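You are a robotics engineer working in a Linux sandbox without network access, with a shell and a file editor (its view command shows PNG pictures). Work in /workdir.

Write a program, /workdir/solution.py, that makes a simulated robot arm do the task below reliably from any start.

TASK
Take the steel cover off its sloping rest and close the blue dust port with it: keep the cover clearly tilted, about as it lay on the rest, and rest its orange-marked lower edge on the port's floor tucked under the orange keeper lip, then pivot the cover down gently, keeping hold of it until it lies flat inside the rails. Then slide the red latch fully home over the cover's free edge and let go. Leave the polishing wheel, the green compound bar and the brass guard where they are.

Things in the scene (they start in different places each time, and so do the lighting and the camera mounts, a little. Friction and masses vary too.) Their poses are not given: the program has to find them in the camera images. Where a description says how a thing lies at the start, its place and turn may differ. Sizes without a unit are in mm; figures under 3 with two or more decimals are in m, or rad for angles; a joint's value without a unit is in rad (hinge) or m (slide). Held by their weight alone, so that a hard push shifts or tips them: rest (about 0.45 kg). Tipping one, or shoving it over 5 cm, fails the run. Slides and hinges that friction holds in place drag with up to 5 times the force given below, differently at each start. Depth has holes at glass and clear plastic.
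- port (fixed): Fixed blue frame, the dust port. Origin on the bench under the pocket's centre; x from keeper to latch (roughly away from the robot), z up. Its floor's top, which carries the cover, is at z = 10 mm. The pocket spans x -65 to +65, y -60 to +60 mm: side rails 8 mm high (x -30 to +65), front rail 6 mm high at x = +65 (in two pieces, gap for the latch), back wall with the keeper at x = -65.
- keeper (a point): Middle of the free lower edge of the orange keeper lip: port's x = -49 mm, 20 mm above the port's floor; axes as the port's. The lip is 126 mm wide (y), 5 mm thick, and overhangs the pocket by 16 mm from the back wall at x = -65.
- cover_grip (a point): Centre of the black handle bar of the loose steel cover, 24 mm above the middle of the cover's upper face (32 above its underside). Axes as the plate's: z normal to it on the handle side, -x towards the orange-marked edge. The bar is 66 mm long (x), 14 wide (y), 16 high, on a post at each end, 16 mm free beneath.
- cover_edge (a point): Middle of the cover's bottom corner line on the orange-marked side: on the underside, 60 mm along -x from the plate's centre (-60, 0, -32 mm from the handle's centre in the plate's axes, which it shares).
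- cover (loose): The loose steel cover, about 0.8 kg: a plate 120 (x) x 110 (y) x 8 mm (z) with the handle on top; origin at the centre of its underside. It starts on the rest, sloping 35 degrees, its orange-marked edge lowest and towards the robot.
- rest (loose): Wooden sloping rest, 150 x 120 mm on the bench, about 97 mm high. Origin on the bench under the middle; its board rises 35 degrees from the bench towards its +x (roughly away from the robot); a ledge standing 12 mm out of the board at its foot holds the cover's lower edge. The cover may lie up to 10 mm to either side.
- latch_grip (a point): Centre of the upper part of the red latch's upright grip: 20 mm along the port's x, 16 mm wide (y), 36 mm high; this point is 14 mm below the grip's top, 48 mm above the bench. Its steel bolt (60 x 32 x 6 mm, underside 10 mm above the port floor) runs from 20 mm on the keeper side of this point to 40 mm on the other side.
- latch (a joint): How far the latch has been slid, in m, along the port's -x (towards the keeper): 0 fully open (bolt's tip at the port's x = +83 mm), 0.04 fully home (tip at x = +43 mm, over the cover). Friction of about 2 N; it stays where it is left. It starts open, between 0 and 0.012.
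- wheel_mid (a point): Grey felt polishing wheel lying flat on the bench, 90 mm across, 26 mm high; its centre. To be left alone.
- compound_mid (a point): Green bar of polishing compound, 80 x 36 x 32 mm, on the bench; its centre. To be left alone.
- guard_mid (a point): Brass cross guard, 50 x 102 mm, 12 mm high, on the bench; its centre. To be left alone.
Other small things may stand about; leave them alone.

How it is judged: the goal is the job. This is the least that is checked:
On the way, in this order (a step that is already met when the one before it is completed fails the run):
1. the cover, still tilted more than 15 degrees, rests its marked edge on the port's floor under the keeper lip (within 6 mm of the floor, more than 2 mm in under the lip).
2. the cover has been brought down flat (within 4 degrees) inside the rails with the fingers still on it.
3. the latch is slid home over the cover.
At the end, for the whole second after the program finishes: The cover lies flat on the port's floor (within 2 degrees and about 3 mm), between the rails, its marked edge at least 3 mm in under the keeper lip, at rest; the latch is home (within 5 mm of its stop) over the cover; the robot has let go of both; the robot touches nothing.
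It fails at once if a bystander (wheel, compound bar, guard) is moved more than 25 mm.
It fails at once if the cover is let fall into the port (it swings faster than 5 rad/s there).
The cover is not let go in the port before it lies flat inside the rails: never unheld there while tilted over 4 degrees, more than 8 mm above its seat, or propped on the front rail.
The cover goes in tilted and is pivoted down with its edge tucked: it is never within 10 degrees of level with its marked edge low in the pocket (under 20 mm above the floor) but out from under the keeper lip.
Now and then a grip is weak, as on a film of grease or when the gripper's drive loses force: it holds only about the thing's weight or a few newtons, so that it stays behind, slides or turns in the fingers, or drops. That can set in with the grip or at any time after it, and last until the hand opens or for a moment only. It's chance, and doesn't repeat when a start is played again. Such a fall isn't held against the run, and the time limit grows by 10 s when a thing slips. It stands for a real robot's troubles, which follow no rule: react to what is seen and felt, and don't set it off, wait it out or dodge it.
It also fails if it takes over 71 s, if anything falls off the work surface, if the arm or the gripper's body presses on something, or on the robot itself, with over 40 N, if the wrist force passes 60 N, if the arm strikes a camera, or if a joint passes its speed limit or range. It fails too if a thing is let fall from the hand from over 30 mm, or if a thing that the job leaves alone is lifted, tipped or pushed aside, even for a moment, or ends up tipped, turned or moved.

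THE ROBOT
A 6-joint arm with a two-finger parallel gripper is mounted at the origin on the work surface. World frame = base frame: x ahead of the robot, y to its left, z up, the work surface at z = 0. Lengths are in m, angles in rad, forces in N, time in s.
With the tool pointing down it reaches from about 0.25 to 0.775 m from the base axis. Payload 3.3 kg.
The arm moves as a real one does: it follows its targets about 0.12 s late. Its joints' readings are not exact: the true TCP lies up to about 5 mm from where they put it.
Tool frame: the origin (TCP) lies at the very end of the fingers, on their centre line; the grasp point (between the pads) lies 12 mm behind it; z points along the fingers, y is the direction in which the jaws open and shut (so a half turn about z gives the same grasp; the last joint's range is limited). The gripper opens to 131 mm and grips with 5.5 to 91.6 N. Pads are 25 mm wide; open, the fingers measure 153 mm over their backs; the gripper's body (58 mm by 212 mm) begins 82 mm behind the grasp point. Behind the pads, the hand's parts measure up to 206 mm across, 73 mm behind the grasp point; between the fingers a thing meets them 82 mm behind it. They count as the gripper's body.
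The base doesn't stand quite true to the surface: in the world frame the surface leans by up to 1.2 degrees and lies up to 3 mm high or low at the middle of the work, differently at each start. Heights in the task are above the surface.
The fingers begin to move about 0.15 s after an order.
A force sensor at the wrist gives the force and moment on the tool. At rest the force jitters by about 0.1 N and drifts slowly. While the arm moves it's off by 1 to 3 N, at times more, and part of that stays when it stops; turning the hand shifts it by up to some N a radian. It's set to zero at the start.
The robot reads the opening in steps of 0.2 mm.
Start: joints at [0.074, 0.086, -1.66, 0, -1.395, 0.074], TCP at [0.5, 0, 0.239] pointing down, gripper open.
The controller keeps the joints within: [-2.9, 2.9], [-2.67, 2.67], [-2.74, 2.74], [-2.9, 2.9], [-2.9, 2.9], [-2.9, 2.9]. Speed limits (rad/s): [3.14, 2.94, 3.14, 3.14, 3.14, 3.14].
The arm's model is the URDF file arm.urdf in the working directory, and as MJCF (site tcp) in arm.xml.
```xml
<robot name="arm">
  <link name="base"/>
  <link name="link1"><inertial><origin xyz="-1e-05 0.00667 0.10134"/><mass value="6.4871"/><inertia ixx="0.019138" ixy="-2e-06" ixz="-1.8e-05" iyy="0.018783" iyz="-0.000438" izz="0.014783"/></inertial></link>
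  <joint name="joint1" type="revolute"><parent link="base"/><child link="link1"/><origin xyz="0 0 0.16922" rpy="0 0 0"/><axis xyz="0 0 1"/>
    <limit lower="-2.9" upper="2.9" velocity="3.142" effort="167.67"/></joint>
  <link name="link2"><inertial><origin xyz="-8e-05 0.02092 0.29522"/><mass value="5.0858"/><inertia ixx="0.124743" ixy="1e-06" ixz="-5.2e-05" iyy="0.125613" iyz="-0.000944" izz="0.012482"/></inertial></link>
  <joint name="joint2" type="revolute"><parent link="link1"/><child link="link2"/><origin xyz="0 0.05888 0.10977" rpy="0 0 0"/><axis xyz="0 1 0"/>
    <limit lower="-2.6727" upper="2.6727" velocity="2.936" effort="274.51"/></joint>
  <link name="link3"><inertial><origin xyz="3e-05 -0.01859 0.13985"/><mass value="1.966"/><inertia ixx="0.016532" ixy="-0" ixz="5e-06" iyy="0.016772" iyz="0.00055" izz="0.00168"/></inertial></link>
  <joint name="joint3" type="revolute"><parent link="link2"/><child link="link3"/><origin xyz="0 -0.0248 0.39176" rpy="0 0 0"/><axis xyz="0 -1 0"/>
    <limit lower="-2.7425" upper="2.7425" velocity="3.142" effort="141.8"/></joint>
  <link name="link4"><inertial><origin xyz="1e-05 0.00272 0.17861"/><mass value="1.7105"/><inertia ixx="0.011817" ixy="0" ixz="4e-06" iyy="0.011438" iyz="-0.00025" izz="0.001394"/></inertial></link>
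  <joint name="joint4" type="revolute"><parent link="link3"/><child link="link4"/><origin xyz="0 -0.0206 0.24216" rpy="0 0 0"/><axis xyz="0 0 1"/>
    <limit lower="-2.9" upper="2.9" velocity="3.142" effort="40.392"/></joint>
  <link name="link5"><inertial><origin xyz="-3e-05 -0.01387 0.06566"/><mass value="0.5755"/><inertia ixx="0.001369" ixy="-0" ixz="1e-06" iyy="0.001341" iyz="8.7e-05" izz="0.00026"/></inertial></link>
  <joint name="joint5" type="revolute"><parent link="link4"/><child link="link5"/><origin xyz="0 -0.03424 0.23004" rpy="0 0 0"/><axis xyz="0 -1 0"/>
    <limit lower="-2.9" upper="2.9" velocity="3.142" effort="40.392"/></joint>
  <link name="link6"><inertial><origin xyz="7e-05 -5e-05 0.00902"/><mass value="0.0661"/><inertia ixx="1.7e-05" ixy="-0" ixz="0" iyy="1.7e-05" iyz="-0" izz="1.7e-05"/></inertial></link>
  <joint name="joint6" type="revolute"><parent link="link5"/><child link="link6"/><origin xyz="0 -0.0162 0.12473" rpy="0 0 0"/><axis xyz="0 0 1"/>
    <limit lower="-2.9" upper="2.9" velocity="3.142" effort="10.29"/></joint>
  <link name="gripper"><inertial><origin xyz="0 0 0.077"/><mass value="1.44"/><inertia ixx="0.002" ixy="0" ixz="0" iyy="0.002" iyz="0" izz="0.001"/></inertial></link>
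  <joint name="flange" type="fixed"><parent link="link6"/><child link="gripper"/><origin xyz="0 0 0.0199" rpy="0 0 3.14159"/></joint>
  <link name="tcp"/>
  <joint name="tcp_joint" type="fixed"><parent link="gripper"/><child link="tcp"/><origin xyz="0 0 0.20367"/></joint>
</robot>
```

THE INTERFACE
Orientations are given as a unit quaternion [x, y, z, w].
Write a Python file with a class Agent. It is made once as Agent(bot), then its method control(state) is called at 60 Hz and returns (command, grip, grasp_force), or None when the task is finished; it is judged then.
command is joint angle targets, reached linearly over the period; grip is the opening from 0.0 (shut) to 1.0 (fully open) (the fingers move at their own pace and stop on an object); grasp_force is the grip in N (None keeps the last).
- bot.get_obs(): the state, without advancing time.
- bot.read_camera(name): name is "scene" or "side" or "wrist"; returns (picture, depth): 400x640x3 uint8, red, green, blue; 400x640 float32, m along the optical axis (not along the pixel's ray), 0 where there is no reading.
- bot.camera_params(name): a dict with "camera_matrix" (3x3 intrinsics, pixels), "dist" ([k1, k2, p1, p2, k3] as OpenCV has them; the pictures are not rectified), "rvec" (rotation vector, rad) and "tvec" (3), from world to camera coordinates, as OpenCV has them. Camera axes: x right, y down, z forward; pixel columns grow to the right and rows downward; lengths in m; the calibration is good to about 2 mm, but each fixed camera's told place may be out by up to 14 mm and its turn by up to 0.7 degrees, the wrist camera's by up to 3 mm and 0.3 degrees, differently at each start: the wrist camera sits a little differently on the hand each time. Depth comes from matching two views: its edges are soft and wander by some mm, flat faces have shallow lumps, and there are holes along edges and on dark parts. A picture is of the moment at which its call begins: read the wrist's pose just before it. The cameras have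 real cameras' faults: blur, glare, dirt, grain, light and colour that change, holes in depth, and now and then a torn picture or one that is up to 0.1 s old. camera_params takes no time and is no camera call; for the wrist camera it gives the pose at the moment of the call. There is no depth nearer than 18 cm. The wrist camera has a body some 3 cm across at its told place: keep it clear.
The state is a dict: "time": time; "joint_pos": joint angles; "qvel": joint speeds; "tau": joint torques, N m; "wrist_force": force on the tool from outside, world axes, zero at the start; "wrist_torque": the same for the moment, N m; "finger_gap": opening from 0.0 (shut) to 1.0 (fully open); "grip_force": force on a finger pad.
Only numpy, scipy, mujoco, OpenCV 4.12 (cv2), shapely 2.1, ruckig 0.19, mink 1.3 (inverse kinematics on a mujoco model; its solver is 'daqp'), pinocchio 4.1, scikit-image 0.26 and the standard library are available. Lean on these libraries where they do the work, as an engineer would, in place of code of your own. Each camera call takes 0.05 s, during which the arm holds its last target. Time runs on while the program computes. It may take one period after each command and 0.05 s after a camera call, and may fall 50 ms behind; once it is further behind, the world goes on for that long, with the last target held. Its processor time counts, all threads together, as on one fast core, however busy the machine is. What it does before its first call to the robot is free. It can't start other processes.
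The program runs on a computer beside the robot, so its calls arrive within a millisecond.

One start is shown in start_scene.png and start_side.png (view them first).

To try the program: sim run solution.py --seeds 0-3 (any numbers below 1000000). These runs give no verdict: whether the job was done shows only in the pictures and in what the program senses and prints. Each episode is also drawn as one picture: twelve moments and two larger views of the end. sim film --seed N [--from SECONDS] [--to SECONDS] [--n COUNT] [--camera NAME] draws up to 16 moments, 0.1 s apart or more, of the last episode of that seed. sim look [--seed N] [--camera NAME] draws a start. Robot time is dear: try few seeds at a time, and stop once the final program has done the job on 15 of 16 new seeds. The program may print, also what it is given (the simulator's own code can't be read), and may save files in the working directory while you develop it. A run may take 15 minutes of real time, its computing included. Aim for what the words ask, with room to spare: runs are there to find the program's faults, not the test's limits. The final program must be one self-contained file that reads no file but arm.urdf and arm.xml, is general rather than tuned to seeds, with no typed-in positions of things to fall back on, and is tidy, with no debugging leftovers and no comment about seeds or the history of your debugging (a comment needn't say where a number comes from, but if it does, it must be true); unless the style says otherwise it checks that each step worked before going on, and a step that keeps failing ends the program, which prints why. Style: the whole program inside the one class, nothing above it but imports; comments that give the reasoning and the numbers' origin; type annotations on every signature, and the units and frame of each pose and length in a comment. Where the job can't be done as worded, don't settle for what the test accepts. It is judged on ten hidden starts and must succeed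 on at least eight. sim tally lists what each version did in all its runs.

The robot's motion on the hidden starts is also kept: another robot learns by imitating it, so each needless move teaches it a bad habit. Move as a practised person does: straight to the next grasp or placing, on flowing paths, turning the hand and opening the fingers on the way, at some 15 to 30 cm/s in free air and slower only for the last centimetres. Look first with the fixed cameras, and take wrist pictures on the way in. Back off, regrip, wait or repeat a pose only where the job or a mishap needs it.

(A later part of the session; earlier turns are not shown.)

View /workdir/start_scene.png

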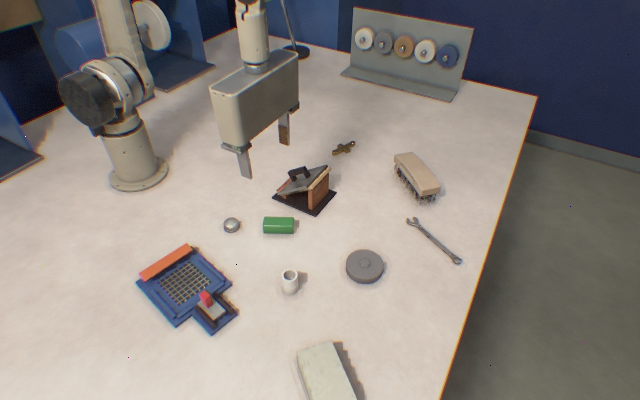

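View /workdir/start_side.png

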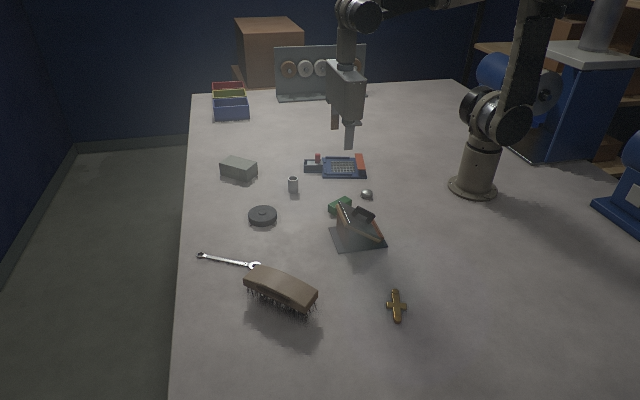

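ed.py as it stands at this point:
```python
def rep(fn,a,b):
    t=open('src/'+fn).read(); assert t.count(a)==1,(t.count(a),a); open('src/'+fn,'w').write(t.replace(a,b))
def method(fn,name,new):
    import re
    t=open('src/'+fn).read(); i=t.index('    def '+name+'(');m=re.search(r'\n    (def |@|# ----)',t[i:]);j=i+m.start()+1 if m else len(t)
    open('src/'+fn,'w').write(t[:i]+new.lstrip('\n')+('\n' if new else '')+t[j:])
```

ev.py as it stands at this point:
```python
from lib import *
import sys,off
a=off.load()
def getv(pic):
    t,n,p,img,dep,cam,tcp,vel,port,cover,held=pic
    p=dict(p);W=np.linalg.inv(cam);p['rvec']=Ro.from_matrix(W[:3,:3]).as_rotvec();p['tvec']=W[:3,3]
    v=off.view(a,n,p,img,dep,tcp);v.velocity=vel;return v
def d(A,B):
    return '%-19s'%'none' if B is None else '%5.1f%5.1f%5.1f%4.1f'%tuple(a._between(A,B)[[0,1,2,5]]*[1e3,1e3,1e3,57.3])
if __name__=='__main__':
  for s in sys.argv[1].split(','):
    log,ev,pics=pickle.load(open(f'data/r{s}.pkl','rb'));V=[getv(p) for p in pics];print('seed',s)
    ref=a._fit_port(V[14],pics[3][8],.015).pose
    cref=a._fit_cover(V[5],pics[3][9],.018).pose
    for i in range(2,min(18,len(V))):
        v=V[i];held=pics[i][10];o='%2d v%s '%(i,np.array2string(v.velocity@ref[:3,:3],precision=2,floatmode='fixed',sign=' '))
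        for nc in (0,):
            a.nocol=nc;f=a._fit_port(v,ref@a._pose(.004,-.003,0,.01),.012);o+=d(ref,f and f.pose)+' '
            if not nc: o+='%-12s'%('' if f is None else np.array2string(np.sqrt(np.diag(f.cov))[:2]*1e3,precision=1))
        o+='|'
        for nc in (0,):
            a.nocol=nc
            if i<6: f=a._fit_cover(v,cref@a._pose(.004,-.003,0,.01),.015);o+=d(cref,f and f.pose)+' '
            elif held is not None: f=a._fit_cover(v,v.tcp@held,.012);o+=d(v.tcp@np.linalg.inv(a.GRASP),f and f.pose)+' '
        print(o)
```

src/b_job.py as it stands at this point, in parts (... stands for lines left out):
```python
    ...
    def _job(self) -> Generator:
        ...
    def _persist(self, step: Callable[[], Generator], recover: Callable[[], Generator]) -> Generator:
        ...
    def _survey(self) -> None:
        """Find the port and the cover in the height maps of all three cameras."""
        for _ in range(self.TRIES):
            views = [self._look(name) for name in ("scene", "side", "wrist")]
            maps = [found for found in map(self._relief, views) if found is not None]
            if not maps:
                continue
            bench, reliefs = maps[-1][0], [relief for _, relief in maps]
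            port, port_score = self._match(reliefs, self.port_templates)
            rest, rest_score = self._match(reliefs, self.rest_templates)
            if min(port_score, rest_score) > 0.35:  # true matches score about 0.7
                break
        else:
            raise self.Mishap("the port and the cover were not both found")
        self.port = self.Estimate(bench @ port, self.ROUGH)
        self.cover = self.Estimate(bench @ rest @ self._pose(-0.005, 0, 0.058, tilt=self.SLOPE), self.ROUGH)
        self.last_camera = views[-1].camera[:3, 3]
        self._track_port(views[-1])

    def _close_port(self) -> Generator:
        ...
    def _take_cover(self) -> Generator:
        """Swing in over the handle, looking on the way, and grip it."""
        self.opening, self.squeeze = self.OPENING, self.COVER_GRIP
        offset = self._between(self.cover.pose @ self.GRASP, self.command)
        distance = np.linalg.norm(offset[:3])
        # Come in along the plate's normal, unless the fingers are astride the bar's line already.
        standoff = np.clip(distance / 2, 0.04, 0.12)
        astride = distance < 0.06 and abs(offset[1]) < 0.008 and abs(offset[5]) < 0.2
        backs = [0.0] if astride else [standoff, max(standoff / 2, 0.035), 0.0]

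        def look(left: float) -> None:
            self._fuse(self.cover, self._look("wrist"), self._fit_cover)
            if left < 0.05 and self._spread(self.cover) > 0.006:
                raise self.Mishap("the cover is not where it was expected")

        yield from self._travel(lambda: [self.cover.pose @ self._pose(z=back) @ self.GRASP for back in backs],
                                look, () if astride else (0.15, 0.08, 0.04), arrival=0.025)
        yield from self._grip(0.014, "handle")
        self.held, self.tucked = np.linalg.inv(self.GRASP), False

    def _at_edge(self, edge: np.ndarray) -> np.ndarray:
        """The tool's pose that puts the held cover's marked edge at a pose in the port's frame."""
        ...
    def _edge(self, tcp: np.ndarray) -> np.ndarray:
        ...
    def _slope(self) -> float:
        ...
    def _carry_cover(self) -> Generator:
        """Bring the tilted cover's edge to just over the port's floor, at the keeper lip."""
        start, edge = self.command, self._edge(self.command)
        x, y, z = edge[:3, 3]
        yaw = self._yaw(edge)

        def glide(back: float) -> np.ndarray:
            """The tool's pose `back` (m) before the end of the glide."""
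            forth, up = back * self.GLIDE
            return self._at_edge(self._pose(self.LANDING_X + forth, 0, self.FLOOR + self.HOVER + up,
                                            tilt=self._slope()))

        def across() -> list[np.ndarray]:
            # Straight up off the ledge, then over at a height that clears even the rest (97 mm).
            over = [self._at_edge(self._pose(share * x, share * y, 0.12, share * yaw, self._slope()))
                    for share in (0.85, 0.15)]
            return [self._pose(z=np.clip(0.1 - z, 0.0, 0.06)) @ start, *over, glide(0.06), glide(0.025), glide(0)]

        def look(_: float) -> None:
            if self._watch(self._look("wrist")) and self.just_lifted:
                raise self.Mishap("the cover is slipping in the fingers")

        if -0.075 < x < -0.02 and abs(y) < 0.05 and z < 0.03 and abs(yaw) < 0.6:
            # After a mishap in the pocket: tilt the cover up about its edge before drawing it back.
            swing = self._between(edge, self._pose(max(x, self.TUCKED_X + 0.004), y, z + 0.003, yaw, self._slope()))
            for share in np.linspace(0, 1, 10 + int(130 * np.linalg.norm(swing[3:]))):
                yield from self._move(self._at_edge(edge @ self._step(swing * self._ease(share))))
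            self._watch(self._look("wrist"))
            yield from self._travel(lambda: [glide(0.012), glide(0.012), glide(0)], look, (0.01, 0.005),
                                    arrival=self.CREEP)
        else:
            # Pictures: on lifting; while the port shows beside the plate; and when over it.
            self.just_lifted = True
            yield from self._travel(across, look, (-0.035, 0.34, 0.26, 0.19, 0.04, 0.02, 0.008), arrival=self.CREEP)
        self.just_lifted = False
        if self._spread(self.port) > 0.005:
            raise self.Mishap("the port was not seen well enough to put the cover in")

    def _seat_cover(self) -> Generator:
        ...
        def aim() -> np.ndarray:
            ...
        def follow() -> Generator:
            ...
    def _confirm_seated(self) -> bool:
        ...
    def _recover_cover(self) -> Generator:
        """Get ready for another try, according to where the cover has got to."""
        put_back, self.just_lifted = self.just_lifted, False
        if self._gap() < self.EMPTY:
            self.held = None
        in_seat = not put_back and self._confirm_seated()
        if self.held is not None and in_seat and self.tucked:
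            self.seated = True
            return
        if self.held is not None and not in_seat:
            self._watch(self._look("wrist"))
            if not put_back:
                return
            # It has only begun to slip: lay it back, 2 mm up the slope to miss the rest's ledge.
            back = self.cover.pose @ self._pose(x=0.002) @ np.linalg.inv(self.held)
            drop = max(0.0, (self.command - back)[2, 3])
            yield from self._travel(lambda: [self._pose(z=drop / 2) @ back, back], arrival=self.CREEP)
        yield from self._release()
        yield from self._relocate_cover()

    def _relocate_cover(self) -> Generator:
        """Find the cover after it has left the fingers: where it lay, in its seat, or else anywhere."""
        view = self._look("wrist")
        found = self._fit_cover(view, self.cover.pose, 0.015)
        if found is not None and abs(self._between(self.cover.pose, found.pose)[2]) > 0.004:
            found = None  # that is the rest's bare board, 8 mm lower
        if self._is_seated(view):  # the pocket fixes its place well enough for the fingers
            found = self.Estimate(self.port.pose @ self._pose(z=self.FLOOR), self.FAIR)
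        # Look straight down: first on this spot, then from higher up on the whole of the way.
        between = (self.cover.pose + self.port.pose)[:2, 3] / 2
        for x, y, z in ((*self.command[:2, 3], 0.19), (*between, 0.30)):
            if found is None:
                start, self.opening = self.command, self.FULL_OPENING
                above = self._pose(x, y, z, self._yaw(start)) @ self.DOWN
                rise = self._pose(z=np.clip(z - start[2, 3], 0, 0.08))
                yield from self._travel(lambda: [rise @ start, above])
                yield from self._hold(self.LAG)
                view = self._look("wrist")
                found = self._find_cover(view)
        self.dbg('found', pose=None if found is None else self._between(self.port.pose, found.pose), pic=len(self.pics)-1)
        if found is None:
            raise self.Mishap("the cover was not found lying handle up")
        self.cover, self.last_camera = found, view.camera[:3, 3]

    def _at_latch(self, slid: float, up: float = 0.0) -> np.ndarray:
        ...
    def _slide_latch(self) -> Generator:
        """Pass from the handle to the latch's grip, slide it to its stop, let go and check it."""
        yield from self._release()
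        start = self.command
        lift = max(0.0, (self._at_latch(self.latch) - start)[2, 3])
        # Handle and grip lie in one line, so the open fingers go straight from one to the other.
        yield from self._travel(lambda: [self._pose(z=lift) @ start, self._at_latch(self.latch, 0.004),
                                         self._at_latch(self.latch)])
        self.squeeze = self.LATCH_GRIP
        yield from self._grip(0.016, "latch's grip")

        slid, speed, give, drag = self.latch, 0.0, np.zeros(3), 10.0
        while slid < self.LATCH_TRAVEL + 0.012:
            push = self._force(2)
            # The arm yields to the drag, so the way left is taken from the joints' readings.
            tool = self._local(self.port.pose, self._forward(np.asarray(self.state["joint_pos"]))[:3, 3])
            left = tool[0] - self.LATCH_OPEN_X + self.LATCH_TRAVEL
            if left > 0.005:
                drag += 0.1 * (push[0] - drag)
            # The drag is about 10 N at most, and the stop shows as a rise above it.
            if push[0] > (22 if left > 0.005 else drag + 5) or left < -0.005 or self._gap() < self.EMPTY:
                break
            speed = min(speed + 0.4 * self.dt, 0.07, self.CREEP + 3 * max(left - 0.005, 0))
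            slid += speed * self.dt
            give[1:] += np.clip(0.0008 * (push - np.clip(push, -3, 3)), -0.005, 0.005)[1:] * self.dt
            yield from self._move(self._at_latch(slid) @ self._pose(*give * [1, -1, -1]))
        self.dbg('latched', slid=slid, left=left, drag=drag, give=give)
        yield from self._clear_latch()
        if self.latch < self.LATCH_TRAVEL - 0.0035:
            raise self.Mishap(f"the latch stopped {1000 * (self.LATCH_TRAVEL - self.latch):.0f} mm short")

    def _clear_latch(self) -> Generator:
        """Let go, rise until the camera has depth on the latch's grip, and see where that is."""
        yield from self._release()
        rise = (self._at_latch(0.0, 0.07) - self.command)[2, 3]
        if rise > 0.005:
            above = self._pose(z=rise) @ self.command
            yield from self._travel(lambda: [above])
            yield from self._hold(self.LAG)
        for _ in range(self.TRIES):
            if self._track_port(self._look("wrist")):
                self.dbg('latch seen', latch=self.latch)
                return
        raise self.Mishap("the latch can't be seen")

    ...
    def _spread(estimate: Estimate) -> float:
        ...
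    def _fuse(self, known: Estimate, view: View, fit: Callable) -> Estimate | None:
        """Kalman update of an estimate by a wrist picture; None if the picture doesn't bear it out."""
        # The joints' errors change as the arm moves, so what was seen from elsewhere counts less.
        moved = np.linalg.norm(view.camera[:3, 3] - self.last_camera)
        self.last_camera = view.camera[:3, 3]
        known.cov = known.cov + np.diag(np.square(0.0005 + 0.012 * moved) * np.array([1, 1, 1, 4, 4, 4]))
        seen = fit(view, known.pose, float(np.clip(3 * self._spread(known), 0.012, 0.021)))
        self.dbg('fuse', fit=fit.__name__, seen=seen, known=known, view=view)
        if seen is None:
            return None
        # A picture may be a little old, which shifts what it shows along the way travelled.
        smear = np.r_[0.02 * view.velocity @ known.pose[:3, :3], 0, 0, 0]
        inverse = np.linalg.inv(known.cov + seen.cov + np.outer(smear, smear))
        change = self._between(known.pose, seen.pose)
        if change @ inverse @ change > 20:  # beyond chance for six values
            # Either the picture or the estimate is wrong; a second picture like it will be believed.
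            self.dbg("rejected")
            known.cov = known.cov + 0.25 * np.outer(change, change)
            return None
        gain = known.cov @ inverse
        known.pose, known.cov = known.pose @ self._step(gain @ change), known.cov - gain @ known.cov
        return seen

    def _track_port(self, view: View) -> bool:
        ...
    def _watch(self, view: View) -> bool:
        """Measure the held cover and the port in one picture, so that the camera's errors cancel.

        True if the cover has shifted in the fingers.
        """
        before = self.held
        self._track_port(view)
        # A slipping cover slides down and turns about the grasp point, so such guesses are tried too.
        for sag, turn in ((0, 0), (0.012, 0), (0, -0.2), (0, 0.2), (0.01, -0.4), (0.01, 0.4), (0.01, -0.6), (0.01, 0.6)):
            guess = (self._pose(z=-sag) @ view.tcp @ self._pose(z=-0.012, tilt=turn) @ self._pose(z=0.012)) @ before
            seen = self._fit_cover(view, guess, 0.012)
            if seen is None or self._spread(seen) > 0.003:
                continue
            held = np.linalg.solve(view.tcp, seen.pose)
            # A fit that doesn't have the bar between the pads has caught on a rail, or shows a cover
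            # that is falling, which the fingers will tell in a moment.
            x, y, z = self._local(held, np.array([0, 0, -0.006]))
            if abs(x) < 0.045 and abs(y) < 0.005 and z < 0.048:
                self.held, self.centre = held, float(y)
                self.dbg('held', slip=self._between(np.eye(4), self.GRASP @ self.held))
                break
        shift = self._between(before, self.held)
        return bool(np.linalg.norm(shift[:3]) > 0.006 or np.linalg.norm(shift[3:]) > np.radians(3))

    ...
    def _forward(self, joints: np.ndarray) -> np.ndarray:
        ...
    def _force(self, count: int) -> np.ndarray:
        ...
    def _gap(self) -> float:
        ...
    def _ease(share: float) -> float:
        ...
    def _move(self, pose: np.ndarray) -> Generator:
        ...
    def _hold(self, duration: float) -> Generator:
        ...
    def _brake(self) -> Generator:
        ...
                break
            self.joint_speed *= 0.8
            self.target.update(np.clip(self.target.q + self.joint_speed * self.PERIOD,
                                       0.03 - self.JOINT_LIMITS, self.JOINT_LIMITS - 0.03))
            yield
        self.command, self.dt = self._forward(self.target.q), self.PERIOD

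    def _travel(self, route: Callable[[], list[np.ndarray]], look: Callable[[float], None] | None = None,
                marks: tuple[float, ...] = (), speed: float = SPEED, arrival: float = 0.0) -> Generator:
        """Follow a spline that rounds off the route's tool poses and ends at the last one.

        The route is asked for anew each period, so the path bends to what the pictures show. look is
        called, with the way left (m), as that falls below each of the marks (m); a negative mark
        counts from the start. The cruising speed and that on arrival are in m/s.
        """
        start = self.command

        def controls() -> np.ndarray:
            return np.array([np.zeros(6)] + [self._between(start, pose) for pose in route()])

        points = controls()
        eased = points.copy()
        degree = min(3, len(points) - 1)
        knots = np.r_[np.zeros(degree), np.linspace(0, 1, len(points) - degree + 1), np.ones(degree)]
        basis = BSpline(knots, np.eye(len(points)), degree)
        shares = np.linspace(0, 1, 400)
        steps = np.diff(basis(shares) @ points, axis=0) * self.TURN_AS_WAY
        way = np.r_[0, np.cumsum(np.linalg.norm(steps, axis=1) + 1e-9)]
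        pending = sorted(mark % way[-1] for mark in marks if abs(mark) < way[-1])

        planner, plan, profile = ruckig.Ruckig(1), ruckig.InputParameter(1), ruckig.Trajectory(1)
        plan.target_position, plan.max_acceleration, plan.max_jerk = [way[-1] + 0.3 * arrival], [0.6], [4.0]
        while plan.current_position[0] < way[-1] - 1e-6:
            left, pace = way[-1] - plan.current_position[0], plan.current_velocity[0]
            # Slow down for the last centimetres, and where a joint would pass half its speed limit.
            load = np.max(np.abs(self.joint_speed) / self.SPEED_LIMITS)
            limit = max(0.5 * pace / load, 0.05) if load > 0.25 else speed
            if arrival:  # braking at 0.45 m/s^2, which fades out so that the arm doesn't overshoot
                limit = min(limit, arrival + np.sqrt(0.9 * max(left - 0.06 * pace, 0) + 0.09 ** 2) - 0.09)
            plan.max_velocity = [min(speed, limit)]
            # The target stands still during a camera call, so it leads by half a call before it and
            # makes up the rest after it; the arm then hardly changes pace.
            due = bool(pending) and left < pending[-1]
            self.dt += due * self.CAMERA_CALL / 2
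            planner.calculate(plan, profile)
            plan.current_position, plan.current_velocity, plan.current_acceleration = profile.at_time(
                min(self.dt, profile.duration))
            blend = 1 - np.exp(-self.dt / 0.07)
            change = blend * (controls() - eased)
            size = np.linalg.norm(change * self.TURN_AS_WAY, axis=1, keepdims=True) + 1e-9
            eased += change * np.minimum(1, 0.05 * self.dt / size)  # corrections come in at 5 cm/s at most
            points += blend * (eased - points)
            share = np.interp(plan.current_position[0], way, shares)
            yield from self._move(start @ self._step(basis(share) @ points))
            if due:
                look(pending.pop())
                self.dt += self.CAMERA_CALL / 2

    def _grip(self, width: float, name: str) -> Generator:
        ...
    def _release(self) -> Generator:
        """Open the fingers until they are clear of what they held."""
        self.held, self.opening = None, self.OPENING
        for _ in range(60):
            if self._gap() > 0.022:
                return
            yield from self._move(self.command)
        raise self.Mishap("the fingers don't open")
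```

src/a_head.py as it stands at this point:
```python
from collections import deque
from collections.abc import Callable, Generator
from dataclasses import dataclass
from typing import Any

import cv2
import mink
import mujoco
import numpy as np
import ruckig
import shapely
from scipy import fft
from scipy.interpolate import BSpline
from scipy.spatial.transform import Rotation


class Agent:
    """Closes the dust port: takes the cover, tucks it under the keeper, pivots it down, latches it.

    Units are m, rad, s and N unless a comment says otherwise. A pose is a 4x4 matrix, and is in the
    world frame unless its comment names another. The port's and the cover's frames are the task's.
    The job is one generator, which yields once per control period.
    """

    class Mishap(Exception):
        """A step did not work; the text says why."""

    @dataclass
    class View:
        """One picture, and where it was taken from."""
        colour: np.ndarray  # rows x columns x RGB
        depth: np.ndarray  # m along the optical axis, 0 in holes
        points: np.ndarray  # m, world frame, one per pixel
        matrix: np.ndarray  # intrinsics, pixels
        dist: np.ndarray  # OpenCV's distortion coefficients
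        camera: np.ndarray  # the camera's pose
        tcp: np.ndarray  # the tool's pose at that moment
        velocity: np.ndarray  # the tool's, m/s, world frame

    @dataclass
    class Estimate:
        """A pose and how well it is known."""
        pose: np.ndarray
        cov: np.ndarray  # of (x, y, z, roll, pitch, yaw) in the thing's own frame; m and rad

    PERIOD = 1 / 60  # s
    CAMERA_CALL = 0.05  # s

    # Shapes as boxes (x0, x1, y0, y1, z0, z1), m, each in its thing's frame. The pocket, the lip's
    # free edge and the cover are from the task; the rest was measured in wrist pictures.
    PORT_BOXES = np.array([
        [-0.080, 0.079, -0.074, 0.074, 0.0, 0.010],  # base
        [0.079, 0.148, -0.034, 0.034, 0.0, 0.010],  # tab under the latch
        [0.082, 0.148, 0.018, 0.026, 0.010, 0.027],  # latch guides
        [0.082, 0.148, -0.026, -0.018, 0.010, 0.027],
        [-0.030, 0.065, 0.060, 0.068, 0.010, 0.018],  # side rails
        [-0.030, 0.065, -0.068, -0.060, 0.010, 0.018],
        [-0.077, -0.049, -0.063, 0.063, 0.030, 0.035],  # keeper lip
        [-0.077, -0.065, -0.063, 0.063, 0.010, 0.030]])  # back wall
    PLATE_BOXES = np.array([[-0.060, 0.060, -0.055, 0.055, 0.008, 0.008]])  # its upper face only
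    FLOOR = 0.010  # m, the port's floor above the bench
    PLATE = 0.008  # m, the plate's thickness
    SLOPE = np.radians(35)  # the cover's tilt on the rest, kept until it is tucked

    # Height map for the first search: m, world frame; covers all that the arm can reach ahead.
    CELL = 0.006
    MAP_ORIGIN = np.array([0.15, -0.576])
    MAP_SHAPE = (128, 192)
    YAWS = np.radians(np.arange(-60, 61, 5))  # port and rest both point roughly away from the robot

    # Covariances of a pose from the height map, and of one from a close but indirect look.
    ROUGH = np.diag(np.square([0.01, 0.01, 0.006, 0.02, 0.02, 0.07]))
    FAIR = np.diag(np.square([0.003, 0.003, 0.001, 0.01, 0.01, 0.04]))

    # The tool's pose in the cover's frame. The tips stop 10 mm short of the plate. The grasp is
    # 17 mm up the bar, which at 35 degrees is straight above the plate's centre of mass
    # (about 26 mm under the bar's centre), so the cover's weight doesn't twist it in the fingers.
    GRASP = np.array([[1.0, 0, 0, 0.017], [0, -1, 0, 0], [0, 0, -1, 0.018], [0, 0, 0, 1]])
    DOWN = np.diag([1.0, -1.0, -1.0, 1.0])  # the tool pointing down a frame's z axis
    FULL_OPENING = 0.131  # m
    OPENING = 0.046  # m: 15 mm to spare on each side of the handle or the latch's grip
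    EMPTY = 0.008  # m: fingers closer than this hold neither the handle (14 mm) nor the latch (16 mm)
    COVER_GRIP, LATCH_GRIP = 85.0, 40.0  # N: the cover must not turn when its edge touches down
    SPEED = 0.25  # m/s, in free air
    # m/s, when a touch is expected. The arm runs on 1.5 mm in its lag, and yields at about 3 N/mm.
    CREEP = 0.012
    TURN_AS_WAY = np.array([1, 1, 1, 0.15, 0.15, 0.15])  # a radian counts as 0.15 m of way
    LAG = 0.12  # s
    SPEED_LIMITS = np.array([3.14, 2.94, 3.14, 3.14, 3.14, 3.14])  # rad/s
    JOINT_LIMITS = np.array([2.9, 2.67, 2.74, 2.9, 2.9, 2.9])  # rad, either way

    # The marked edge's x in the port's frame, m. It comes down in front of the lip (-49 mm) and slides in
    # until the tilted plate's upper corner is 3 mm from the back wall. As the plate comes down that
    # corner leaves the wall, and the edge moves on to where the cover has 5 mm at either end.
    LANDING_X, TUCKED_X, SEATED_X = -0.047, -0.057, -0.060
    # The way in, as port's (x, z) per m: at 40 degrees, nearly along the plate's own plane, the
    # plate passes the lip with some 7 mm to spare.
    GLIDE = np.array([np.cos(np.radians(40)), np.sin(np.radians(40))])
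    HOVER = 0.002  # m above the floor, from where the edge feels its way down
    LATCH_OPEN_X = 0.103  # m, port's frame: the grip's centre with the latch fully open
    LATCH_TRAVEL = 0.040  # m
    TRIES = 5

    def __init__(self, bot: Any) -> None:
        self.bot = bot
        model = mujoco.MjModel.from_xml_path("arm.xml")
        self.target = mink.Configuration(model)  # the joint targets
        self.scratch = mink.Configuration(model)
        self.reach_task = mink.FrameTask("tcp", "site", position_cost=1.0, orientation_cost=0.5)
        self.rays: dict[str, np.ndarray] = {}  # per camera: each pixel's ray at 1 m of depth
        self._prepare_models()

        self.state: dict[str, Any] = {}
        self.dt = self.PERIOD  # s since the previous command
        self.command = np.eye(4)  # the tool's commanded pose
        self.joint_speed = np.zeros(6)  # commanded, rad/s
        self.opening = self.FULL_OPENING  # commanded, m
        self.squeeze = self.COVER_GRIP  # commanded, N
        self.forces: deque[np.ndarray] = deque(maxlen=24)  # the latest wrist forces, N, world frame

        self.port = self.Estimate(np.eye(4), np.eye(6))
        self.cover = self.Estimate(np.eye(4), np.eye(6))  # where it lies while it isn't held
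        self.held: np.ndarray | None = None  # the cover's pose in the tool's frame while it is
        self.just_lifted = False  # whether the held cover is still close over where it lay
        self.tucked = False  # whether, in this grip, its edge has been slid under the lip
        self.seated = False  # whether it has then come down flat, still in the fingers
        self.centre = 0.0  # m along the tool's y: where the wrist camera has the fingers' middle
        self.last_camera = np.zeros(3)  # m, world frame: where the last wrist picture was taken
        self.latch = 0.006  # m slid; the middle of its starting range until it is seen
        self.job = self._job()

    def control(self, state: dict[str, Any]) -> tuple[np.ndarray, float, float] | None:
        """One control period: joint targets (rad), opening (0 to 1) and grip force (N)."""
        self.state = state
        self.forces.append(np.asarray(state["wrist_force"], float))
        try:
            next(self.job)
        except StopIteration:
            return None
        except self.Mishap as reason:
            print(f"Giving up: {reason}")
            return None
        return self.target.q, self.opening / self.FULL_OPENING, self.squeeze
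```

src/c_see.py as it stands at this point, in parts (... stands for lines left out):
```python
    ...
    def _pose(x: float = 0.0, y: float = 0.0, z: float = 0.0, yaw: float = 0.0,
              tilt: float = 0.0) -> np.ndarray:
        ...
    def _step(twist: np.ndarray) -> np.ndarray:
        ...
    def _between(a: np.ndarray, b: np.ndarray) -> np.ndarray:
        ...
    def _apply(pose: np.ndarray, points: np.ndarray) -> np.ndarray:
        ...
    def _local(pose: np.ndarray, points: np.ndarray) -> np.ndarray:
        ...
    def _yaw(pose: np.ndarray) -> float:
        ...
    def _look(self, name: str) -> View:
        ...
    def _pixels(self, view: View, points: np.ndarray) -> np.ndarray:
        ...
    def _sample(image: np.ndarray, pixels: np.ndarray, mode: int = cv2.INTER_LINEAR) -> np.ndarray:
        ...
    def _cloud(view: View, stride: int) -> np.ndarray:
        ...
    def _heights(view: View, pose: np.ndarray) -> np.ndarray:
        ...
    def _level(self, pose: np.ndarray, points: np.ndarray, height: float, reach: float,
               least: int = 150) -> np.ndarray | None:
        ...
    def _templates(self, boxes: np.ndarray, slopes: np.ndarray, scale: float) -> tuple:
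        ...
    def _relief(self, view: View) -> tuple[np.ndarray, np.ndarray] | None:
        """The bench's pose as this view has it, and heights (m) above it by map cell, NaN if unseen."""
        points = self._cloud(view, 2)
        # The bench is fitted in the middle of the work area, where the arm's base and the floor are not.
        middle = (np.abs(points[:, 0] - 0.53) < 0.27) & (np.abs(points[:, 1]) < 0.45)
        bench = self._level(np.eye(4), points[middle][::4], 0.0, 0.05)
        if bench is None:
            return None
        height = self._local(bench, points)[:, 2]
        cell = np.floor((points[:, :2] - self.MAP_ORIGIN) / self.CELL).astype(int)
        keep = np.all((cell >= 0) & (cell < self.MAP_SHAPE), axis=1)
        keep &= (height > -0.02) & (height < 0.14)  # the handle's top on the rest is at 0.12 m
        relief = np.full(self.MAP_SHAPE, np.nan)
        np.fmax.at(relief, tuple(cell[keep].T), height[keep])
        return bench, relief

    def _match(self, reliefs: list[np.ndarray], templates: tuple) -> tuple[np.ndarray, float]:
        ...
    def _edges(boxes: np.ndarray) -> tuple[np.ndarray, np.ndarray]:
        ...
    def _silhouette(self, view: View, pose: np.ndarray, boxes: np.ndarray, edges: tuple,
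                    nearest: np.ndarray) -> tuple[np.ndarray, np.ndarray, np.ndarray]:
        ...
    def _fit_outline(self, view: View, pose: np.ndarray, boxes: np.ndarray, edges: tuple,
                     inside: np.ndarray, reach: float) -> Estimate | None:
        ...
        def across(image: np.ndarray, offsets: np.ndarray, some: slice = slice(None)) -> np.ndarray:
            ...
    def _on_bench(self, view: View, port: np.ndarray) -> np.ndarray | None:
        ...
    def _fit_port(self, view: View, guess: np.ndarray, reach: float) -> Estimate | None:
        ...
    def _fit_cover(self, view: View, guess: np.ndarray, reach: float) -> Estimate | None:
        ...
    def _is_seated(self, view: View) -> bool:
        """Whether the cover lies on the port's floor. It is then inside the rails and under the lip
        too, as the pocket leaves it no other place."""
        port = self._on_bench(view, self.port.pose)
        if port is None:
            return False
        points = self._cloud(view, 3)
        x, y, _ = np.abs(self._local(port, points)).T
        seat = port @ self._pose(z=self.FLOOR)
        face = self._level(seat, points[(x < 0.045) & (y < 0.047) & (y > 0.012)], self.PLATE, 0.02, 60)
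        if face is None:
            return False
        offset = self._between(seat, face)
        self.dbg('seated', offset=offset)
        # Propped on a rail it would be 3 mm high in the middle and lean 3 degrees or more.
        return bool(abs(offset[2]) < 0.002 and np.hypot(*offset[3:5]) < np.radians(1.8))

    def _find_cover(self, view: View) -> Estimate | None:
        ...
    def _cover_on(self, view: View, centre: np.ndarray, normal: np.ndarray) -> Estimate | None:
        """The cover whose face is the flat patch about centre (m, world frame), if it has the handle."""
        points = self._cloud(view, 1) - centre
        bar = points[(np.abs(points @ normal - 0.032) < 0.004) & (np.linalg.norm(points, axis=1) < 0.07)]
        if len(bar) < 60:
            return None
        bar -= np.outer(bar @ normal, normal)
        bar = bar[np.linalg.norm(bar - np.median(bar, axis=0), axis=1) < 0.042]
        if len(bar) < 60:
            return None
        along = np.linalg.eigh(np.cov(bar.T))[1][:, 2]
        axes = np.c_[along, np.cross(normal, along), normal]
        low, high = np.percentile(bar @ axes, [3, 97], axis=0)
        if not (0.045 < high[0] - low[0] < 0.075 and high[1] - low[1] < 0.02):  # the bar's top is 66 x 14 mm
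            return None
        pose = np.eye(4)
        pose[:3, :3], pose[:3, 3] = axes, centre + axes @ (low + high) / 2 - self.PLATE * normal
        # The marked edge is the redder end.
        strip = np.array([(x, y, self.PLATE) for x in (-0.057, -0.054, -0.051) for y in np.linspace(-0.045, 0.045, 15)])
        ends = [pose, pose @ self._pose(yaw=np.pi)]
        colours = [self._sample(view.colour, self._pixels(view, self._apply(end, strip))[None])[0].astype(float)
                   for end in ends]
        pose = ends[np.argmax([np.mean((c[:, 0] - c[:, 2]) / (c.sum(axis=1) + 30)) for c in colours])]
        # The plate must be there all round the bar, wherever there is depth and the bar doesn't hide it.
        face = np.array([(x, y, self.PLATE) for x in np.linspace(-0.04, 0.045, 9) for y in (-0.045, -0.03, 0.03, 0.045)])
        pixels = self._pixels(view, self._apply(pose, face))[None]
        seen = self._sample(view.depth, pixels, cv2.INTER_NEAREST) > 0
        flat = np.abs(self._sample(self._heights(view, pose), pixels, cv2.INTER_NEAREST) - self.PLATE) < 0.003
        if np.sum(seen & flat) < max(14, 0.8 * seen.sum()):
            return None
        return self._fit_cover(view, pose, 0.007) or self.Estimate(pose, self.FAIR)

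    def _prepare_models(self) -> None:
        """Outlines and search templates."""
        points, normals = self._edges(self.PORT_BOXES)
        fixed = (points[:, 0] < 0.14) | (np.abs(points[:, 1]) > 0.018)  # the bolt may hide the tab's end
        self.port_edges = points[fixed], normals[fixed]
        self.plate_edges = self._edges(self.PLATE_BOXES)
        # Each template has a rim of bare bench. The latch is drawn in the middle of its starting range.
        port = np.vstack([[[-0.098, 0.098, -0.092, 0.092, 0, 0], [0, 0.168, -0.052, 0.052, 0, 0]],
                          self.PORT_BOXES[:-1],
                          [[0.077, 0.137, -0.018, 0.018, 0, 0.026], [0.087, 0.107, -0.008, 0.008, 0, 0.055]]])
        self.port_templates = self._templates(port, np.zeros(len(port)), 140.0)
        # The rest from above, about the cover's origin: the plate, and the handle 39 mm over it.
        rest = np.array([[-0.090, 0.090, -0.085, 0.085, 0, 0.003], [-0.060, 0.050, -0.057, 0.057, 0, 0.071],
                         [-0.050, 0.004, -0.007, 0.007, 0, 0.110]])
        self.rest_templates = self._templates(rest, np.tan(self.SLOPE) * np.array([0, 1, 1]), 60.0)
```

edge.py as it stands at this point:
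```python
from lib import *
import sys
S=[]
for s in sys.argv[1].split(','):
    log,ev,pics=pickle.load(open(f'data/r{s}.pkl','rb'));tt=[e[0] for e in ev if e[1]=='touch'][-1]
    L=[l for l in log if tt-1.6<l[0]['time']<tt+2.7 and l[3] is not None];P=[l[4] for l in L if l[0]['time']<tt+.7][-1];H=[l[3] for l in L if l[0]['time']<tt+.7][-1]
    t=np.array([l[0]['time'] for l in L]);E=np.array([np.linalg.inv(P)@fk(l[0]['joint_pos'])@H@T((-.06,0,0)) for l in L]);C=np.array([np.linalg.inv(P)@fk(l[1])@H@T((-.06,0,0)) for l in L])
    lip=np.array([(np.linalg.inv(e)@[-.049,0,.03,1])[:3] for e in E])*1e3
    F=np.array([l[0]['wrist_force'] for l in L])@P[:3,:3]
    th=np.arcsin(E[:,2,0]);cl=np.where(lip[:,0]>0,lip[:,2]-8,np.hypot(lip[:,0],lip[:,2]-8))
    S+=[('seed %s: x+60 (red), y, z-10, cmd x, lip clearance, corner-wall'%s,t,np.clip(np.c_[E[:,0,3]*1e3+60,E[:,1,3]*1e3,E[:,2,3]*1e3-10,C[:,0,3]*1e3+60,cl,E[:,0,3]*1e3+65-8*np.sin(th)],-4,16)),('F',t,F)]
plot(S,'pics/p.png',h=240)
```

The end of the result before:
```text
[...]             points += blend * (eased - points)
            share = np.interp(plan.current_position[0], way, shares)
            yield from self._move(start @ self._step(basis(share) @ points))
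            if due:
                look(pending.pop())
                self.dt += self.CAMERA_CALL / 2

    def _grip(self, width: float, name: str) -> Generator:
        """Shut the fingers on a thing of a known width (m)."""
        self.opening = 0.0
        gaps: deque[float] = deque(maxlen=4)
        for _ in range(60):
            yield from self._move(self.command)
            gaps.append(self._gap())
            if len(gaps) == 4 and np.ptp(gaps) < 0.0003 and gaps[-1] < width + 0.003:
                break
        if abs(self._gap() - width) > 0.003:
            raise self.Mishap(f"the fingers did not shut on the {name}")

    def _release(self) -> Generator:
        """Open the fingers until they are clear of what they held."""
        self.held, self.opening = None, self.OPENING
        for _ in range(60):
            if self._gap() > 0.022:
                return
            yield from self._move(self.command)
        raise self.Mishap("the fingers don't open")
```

```bash
cd /workdir; cat > e9.py <<'E'
from ed import *
B='b_job.py'
rep(B,'''        def look(left: float) -> None:
            self._fuse''','''        def route() -> list[np.ndarray]:
            return [self.cover.pose @ self._pose(z=back) @ self.GRASP for back in backs]

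        def look(left: float) -> None:
            """Refine the cover's pose, with `left` (m) still to go."""
            self._fuse''')
rep(B,'''        yield from self._travel(lambda: [self.cover.pose @ self._pose(z=back) @ self.GRASP for back in backs],
                                look, () if astride else (0.15, 0.08, 0.04), arrival=0.025)''','''        yield from self._travel(route, look, () if astride else (0.15, 0.08, 0.04), arrival=0.025)''')
rep(B,'''        # Come in along the plate's normal, unless the fingers are astride the bar's line already.
''','''        # Come in along the plate's normal, through points `backs` (m) above the grasp; the tips meet the
        # bar's level 22 mm out. Fingers that are astride the bar's line already go straight in.
''')
rep(B,'''        def look(_: float) -> None:
''','''        def back_and_in() -> list[np.ndarray]:
            return [glide(0.012), glide(0.012), glide(0)]

        def look(_: float) -> None:
''')
rep(B,'''self._travel(lambda: [glide(0.012), glide(0.012), glide(0)], look, (0.01, 0.005),
                                    arrival=self.CREEP)''','self._travel(back_and_in, look, (0.01, 0.005), arrival=self.CREEP)')
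rep(B,'''        x, y, z = edge[:3, 3]
''','''        x, y, z = edge[:3, 3]  # m, port's frame
''')
rep(B,'''            for share in np.linspace(0, 1, 10 + int(130 * np.linalg.norm(swing[3:]))):
''','''            for share in np.linspace(0, 1, 10 + int(130 * np.linalg.norm(swing[3:]))):  # about 0.4 rad/s
''')
rep(B,'self._travel(lambda: [self._pose(z=drop / 2) @ back, back],','self._travel([self._pose(z=drop / 2) @ back, back],')
rep(B,'self._travel(lambda: [rise @ start, above])','self._travel([rise @ start, above])')
rep(B,'''self._travel(lambda: [self._pose(z=lift) @ start, self._at_latch(self.latch, 0.004),
                                         self._at_latch(self.latch)])''','''self._travel([self._pose(z=lift) @ self.command, self._at_latch(self.latch, 0.004),
                                 self._at_latch(self.latch)])''')
rep(B,'''        start = self.command
        lift = max(0.0, (self._at_latch(self.latch) - start)[2, 3])''','''        lift = max(0.0, (self._at_latch(self.latch) - self.command)[2, 3])''')
rep(B,'''            above = self._pose(z=rise) @ self.command
            yield from self._travel(lambda: [above])''','''            yield from self._travel([self._pose(z=rise) @ self.command])''')
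rep(B,'''        slid, speed, give, drag = self.latch, 0.0, np.zeros(3), 10.0
''','''        slid, speed, drag = self.latch, 0.0, 10.0  # m, m/s, N
        give = np.zeros(3)  # m, port's frame: how far the hand has yielded to the guides
''')
rep(B,'''        if self.latch < self.LATCH_TRAVEL - 0.0035:
''','''        if self.latch < self.LATCH_TRAVEL - 0.0035:  # the task's 5 mm, less the camera's error
''')
rep(B,'''    def _travel(self, route: Callable[[], list[np.ndarray]], look: Callable[[float], None] | None = None,
                marks: tuple[float, ...] = (), speed: float = SPEED, arrival: float = 0.0) -> Generator:''','''    def _travel(self, route: list[np.ndarray] | Callable[[], list[np.ndarray]],
                look: Callable[[float], None] | None = None, marks: tuple[float, ...] = (),
                arrival: float = 0.0) -> Generator:''')
rep(B,'''        The route is asked for anew each period, so the path bends to what the pictures show. look is
        called, with the way left (m), as that falls below each of the marks (m); a negative mark
        counts from the start. The cruising speed and that on arrival are in m/s.''','''        A route given as a function is asked anew each period, so the path bends to what the pictures
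        show. look is called as the way left falls below each of the marks (m), with that mark; a
        negative mark counts from the start. arrival is the speed (m/s) at which the path ends.''')
rep(B,'''            return np.array([np.zeros(6)] + [self._between(start, pose) for pose in route()])''','''            """The spline's control points: shift (m) and turn (rad) from the start, in its frame."""
            poses = route() if callable(route) else route
            return np.array([np.zeros(6)] + [self._between(start, pose) for pose in poses])''')
rep(B,'if load > 0.25 else speed','if load > 0.25 else self.SPEED')
rep(B,'[min(speed, limit)]','[min(self.SPEED, limit)]')
rep(B,'''        plan.target_position, plan.max_acceleration, plan.max_jerk = [way[-1] + 0.3 * arrival], [0.6], [4.0]
''','''        plan.target_position = [way[-1] + 0.3 * arrival]  # a little beyond the end, to pass it at speed
        plan.max_acceleration, plan.max_jerk = [0.6], [4.0]  # m/s^2, m/s^3
''')
rep(B,'''        for sag, turn in ((0, 0), (0.012, 0), (0, -0.2), (0, 0.2), (0.01, -0.4), (0.01, 0.4), (0.01, -0.6), (0.01, 0.6)):
''','''        for sag, turn in ((0, 0), (0.012, 0), (0, -0.2), (0, 0.2),  # m, rad
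                          (0.01, -0.4), (0.01, 0.4), (0.01, -0.6), (0.01, 0.6)):
''')
rep(B,'''np.array([0, 0, -0.006]))
''','''np.array([0, 0, -0.006]))  # m, cover's frame: the pads' ends
''')
rep(B,'''        self.cover = self.Estimate(bench @ rest''','''        # Wrist pictures put the cover's origin 5 mm short of the template's, and 58 mm over the bench.
        self.cover = self.Estimate(bench @ rest''')
rep(B,'''        # The joints' errors change as the arm moves, so what was seen from elsewhere counts less.
''','''        # The joints' errors change as the arm moves (about 1 mm in 10 cm), so what was seen from
        # elsewhere counts less.
''')
rep(B,"# A picture may be a little old, which","# A picture may be a little old (0.02 s is allowed for), which")
rep(B,"        # Look straight down: first on this spot, then from higher up on the whole of the way.\n","        # Look straight down, with the tool at (x, y, z) (m, world frame): first on this spot, then\n        # from higher up on the whole of the way.\n")
rep(B,'''            if self._gap() > 0.022:
''','''            if self._gap() > 0.022:  # m: 3 mm free on each side, and still opening
''')
rep('a_head.py',"self.centre = 0.0  # m along the tool's y: where the wrist camera has the fingers' middle","self.centre = 0.0  # m, cover's frame: the TCP's apparent y while on the bar, i.e. the camera's error")
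rep('a_head.py','(about 26 mm under','(roughly 25 mm under')
rep('a_head.py',"# N: the cover must not turn when its edge touches down","# N; firm, so that the cover doesn't turn as its edge lands")
rep('a_head.py','    LAG = 0.12  # s','    LAG = 0.12  # s by which the arm follows its targets')
rep('a_head.py',"    # Height map for the first search: m, world frame; covers all that the arm can reach ahead.","    # Height map for the first search, over the work area: cell and corner in m, world frame.")
rep('c_see.py',"the handle's top on the rest is at 0.12 m","the handle's top on the rest is at about 0.11 m")
rep('c_see.py',"lean 3 degrees or more","lean by about 3 degrees or more")
rep('c_see.py',"# The rest from above, about the cover's origin: the plate, and the handle 39 mm over it.","# The loaded rest from above: the sloping plate, and the handle 39 mm over it (32 mm / cos 35).")
rep('c_see.py',"# The marked edge is the redder end.","# The marked edge is the redder end. The strip's points are in m, cover's frame.")
rep('c_see.py',"        face = np.array([(x, y, self.PLATE) for x in np.linspace(-0.04, 0.045, 9) for y in (-0.045, -0.03, 0.03, 0.045)])","        face = np.array([(x, y, self.PLATE) for x in np.linspace(-0.04, 0.045, 9)\n                         for y in (-0.045, -0.03, 0.03, 0.045)])")
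rep('c_see.py',"        strip = np.array([(x, y, self.PLATE) for x in (-0.057, -0.054, -0.051) for y in np.linspace(-0.045, 0.045, 15)])","        strip = np.array([(x, y, self.PLATE) for x in (-0.057, -0.054, -0.051)\n                          for y in np.linspace(-0.045, 0.045, 15)])")
E
python e9.py
cat > build.sh <<'E'
cat src/a_head.py src/b_job.py src/c_see.py | grep -v 'self.dbg(' > solution.py
E
bash build.sh; awk 'length>120{print FILENAME": "FNR}' solution.py; grep -n "lambda\|dbg\|nocol\|seed" solution.py; wc -l solution.py
cat > mg.py <<'E'
from ev import *
for s in range(11):
    log,ev,pics=pickle.load(open(f'data/r{s}.pkl','rb'));a.rays={};R=[a._relief(getv(p))[1] for p in pics[:3]];o=[]
    for tp in (a.port_templates,a.rest_templates):
        p,sc=a._match(R,tp);i,j=np.indices(a.MAP_SHAPE);m=np.hypot(a.MAP_ORIGIN[0]+i*a.CELL-p[0,3],a.MAP_ORIGIN[1]+j*a.CELL-p[1,3])<.11
        o+=[sc,a._match([np.where(m,0,r) for r in R],tp)[1]]
    print(s,np.round(o,2))
E
python mg.py
```

```text
954:            # Grow a flat patch from the seed's neighbourhood.
1024 solution.py
0 [0.73 0.25 0.78 0.47]
1 [0.76 0.28 0.73 0.45]
2 [0.54 0.21 0.73 0.47]
3 [0.77 0.25 0.77 0.48]
4 [0.73 0.27 0.75 0.46]
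5 [0.77 0.23 0.79 0.48]
6 [0.7  0.23 0.79 0.47]
7 [0.67 0.23 0.72 0.49]
8 [0.64 0.27 0.72 0.44]
9 [0.75 0.26 0.65 0.48]
10 [0.68 0.26 0.8  0.46]
```

```bash
cd /workdir; sed -i "s/# Grow a flat patch from the seed's neighbourhood./# Grow a flat patch outwards from this pixel./" src/c_see.py; bash build.sh; sim run solution.py --seeds 100-107 | grep -v "printed:" | sed 's/(forces smoothed.*limit)//'
```

```text
seed 100: ran (14.67 s)
  peaks : {'wrist_N': 16.91, 'joint_speed': 0.52}
    The port is closed and latched.
seed 101: ran (13.63 s)
  peaks : {'wrist_N': 15.7, 'joint_speed': 0.57}
    The port is closed and latched.
seed 102: ran (14.9 s)
  peaks : {'wrist_N': 18.67, 'joint_speed': 0.56}
    The port is closed and latched.
seed 103: ran (14.42 s)
  peaks : {'wrist_N': 16.64, 'joint_speed': 0.49}
    The port is closed and latched.
seed 104: ran (13.9 s)
  peaks : {'wrist_N': 19.95, 'joint_speed': 0.56}
    The port is closed and latched.
seed 105: ran (14.58 s)
  peaks : {'wrist_N': 16.53, 'joint_speed': 0.54}
    The port is closed and latched.
seed 106: ran (14.35 s)
  peaks : {'wrist_N': 21.24, 'joint_speed': 0.41}
    The port is closed and latched.
seed 107: ran (15.05 s, 0.05 s of it while the program computed)
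  peaks : {'wrist_N': 17.05, 'joint_speed': 0.46}
    The port is closed and latched.
seed 100 drawn, picture: /workdir/pics/film_47_100.png
seed 101 drawn, picture: /workdir/pics/film_47_101.png
seed 102 drawn, picture: /workdir/pics/film_47_102.png
seed 103 drawn, picture: /workdir/pics/film_47_103.png
seed 104 drawn, picture: /workdir/pics/film_47_104.png
seed 105 drawn, picture: /workdir/pics/film_47_105.png
seed 106 drawn, picture: /workdir/pics/film_47_106.png
seed 107 drawn, picture: /workdir/pics/film_47_107.png
8 run
```

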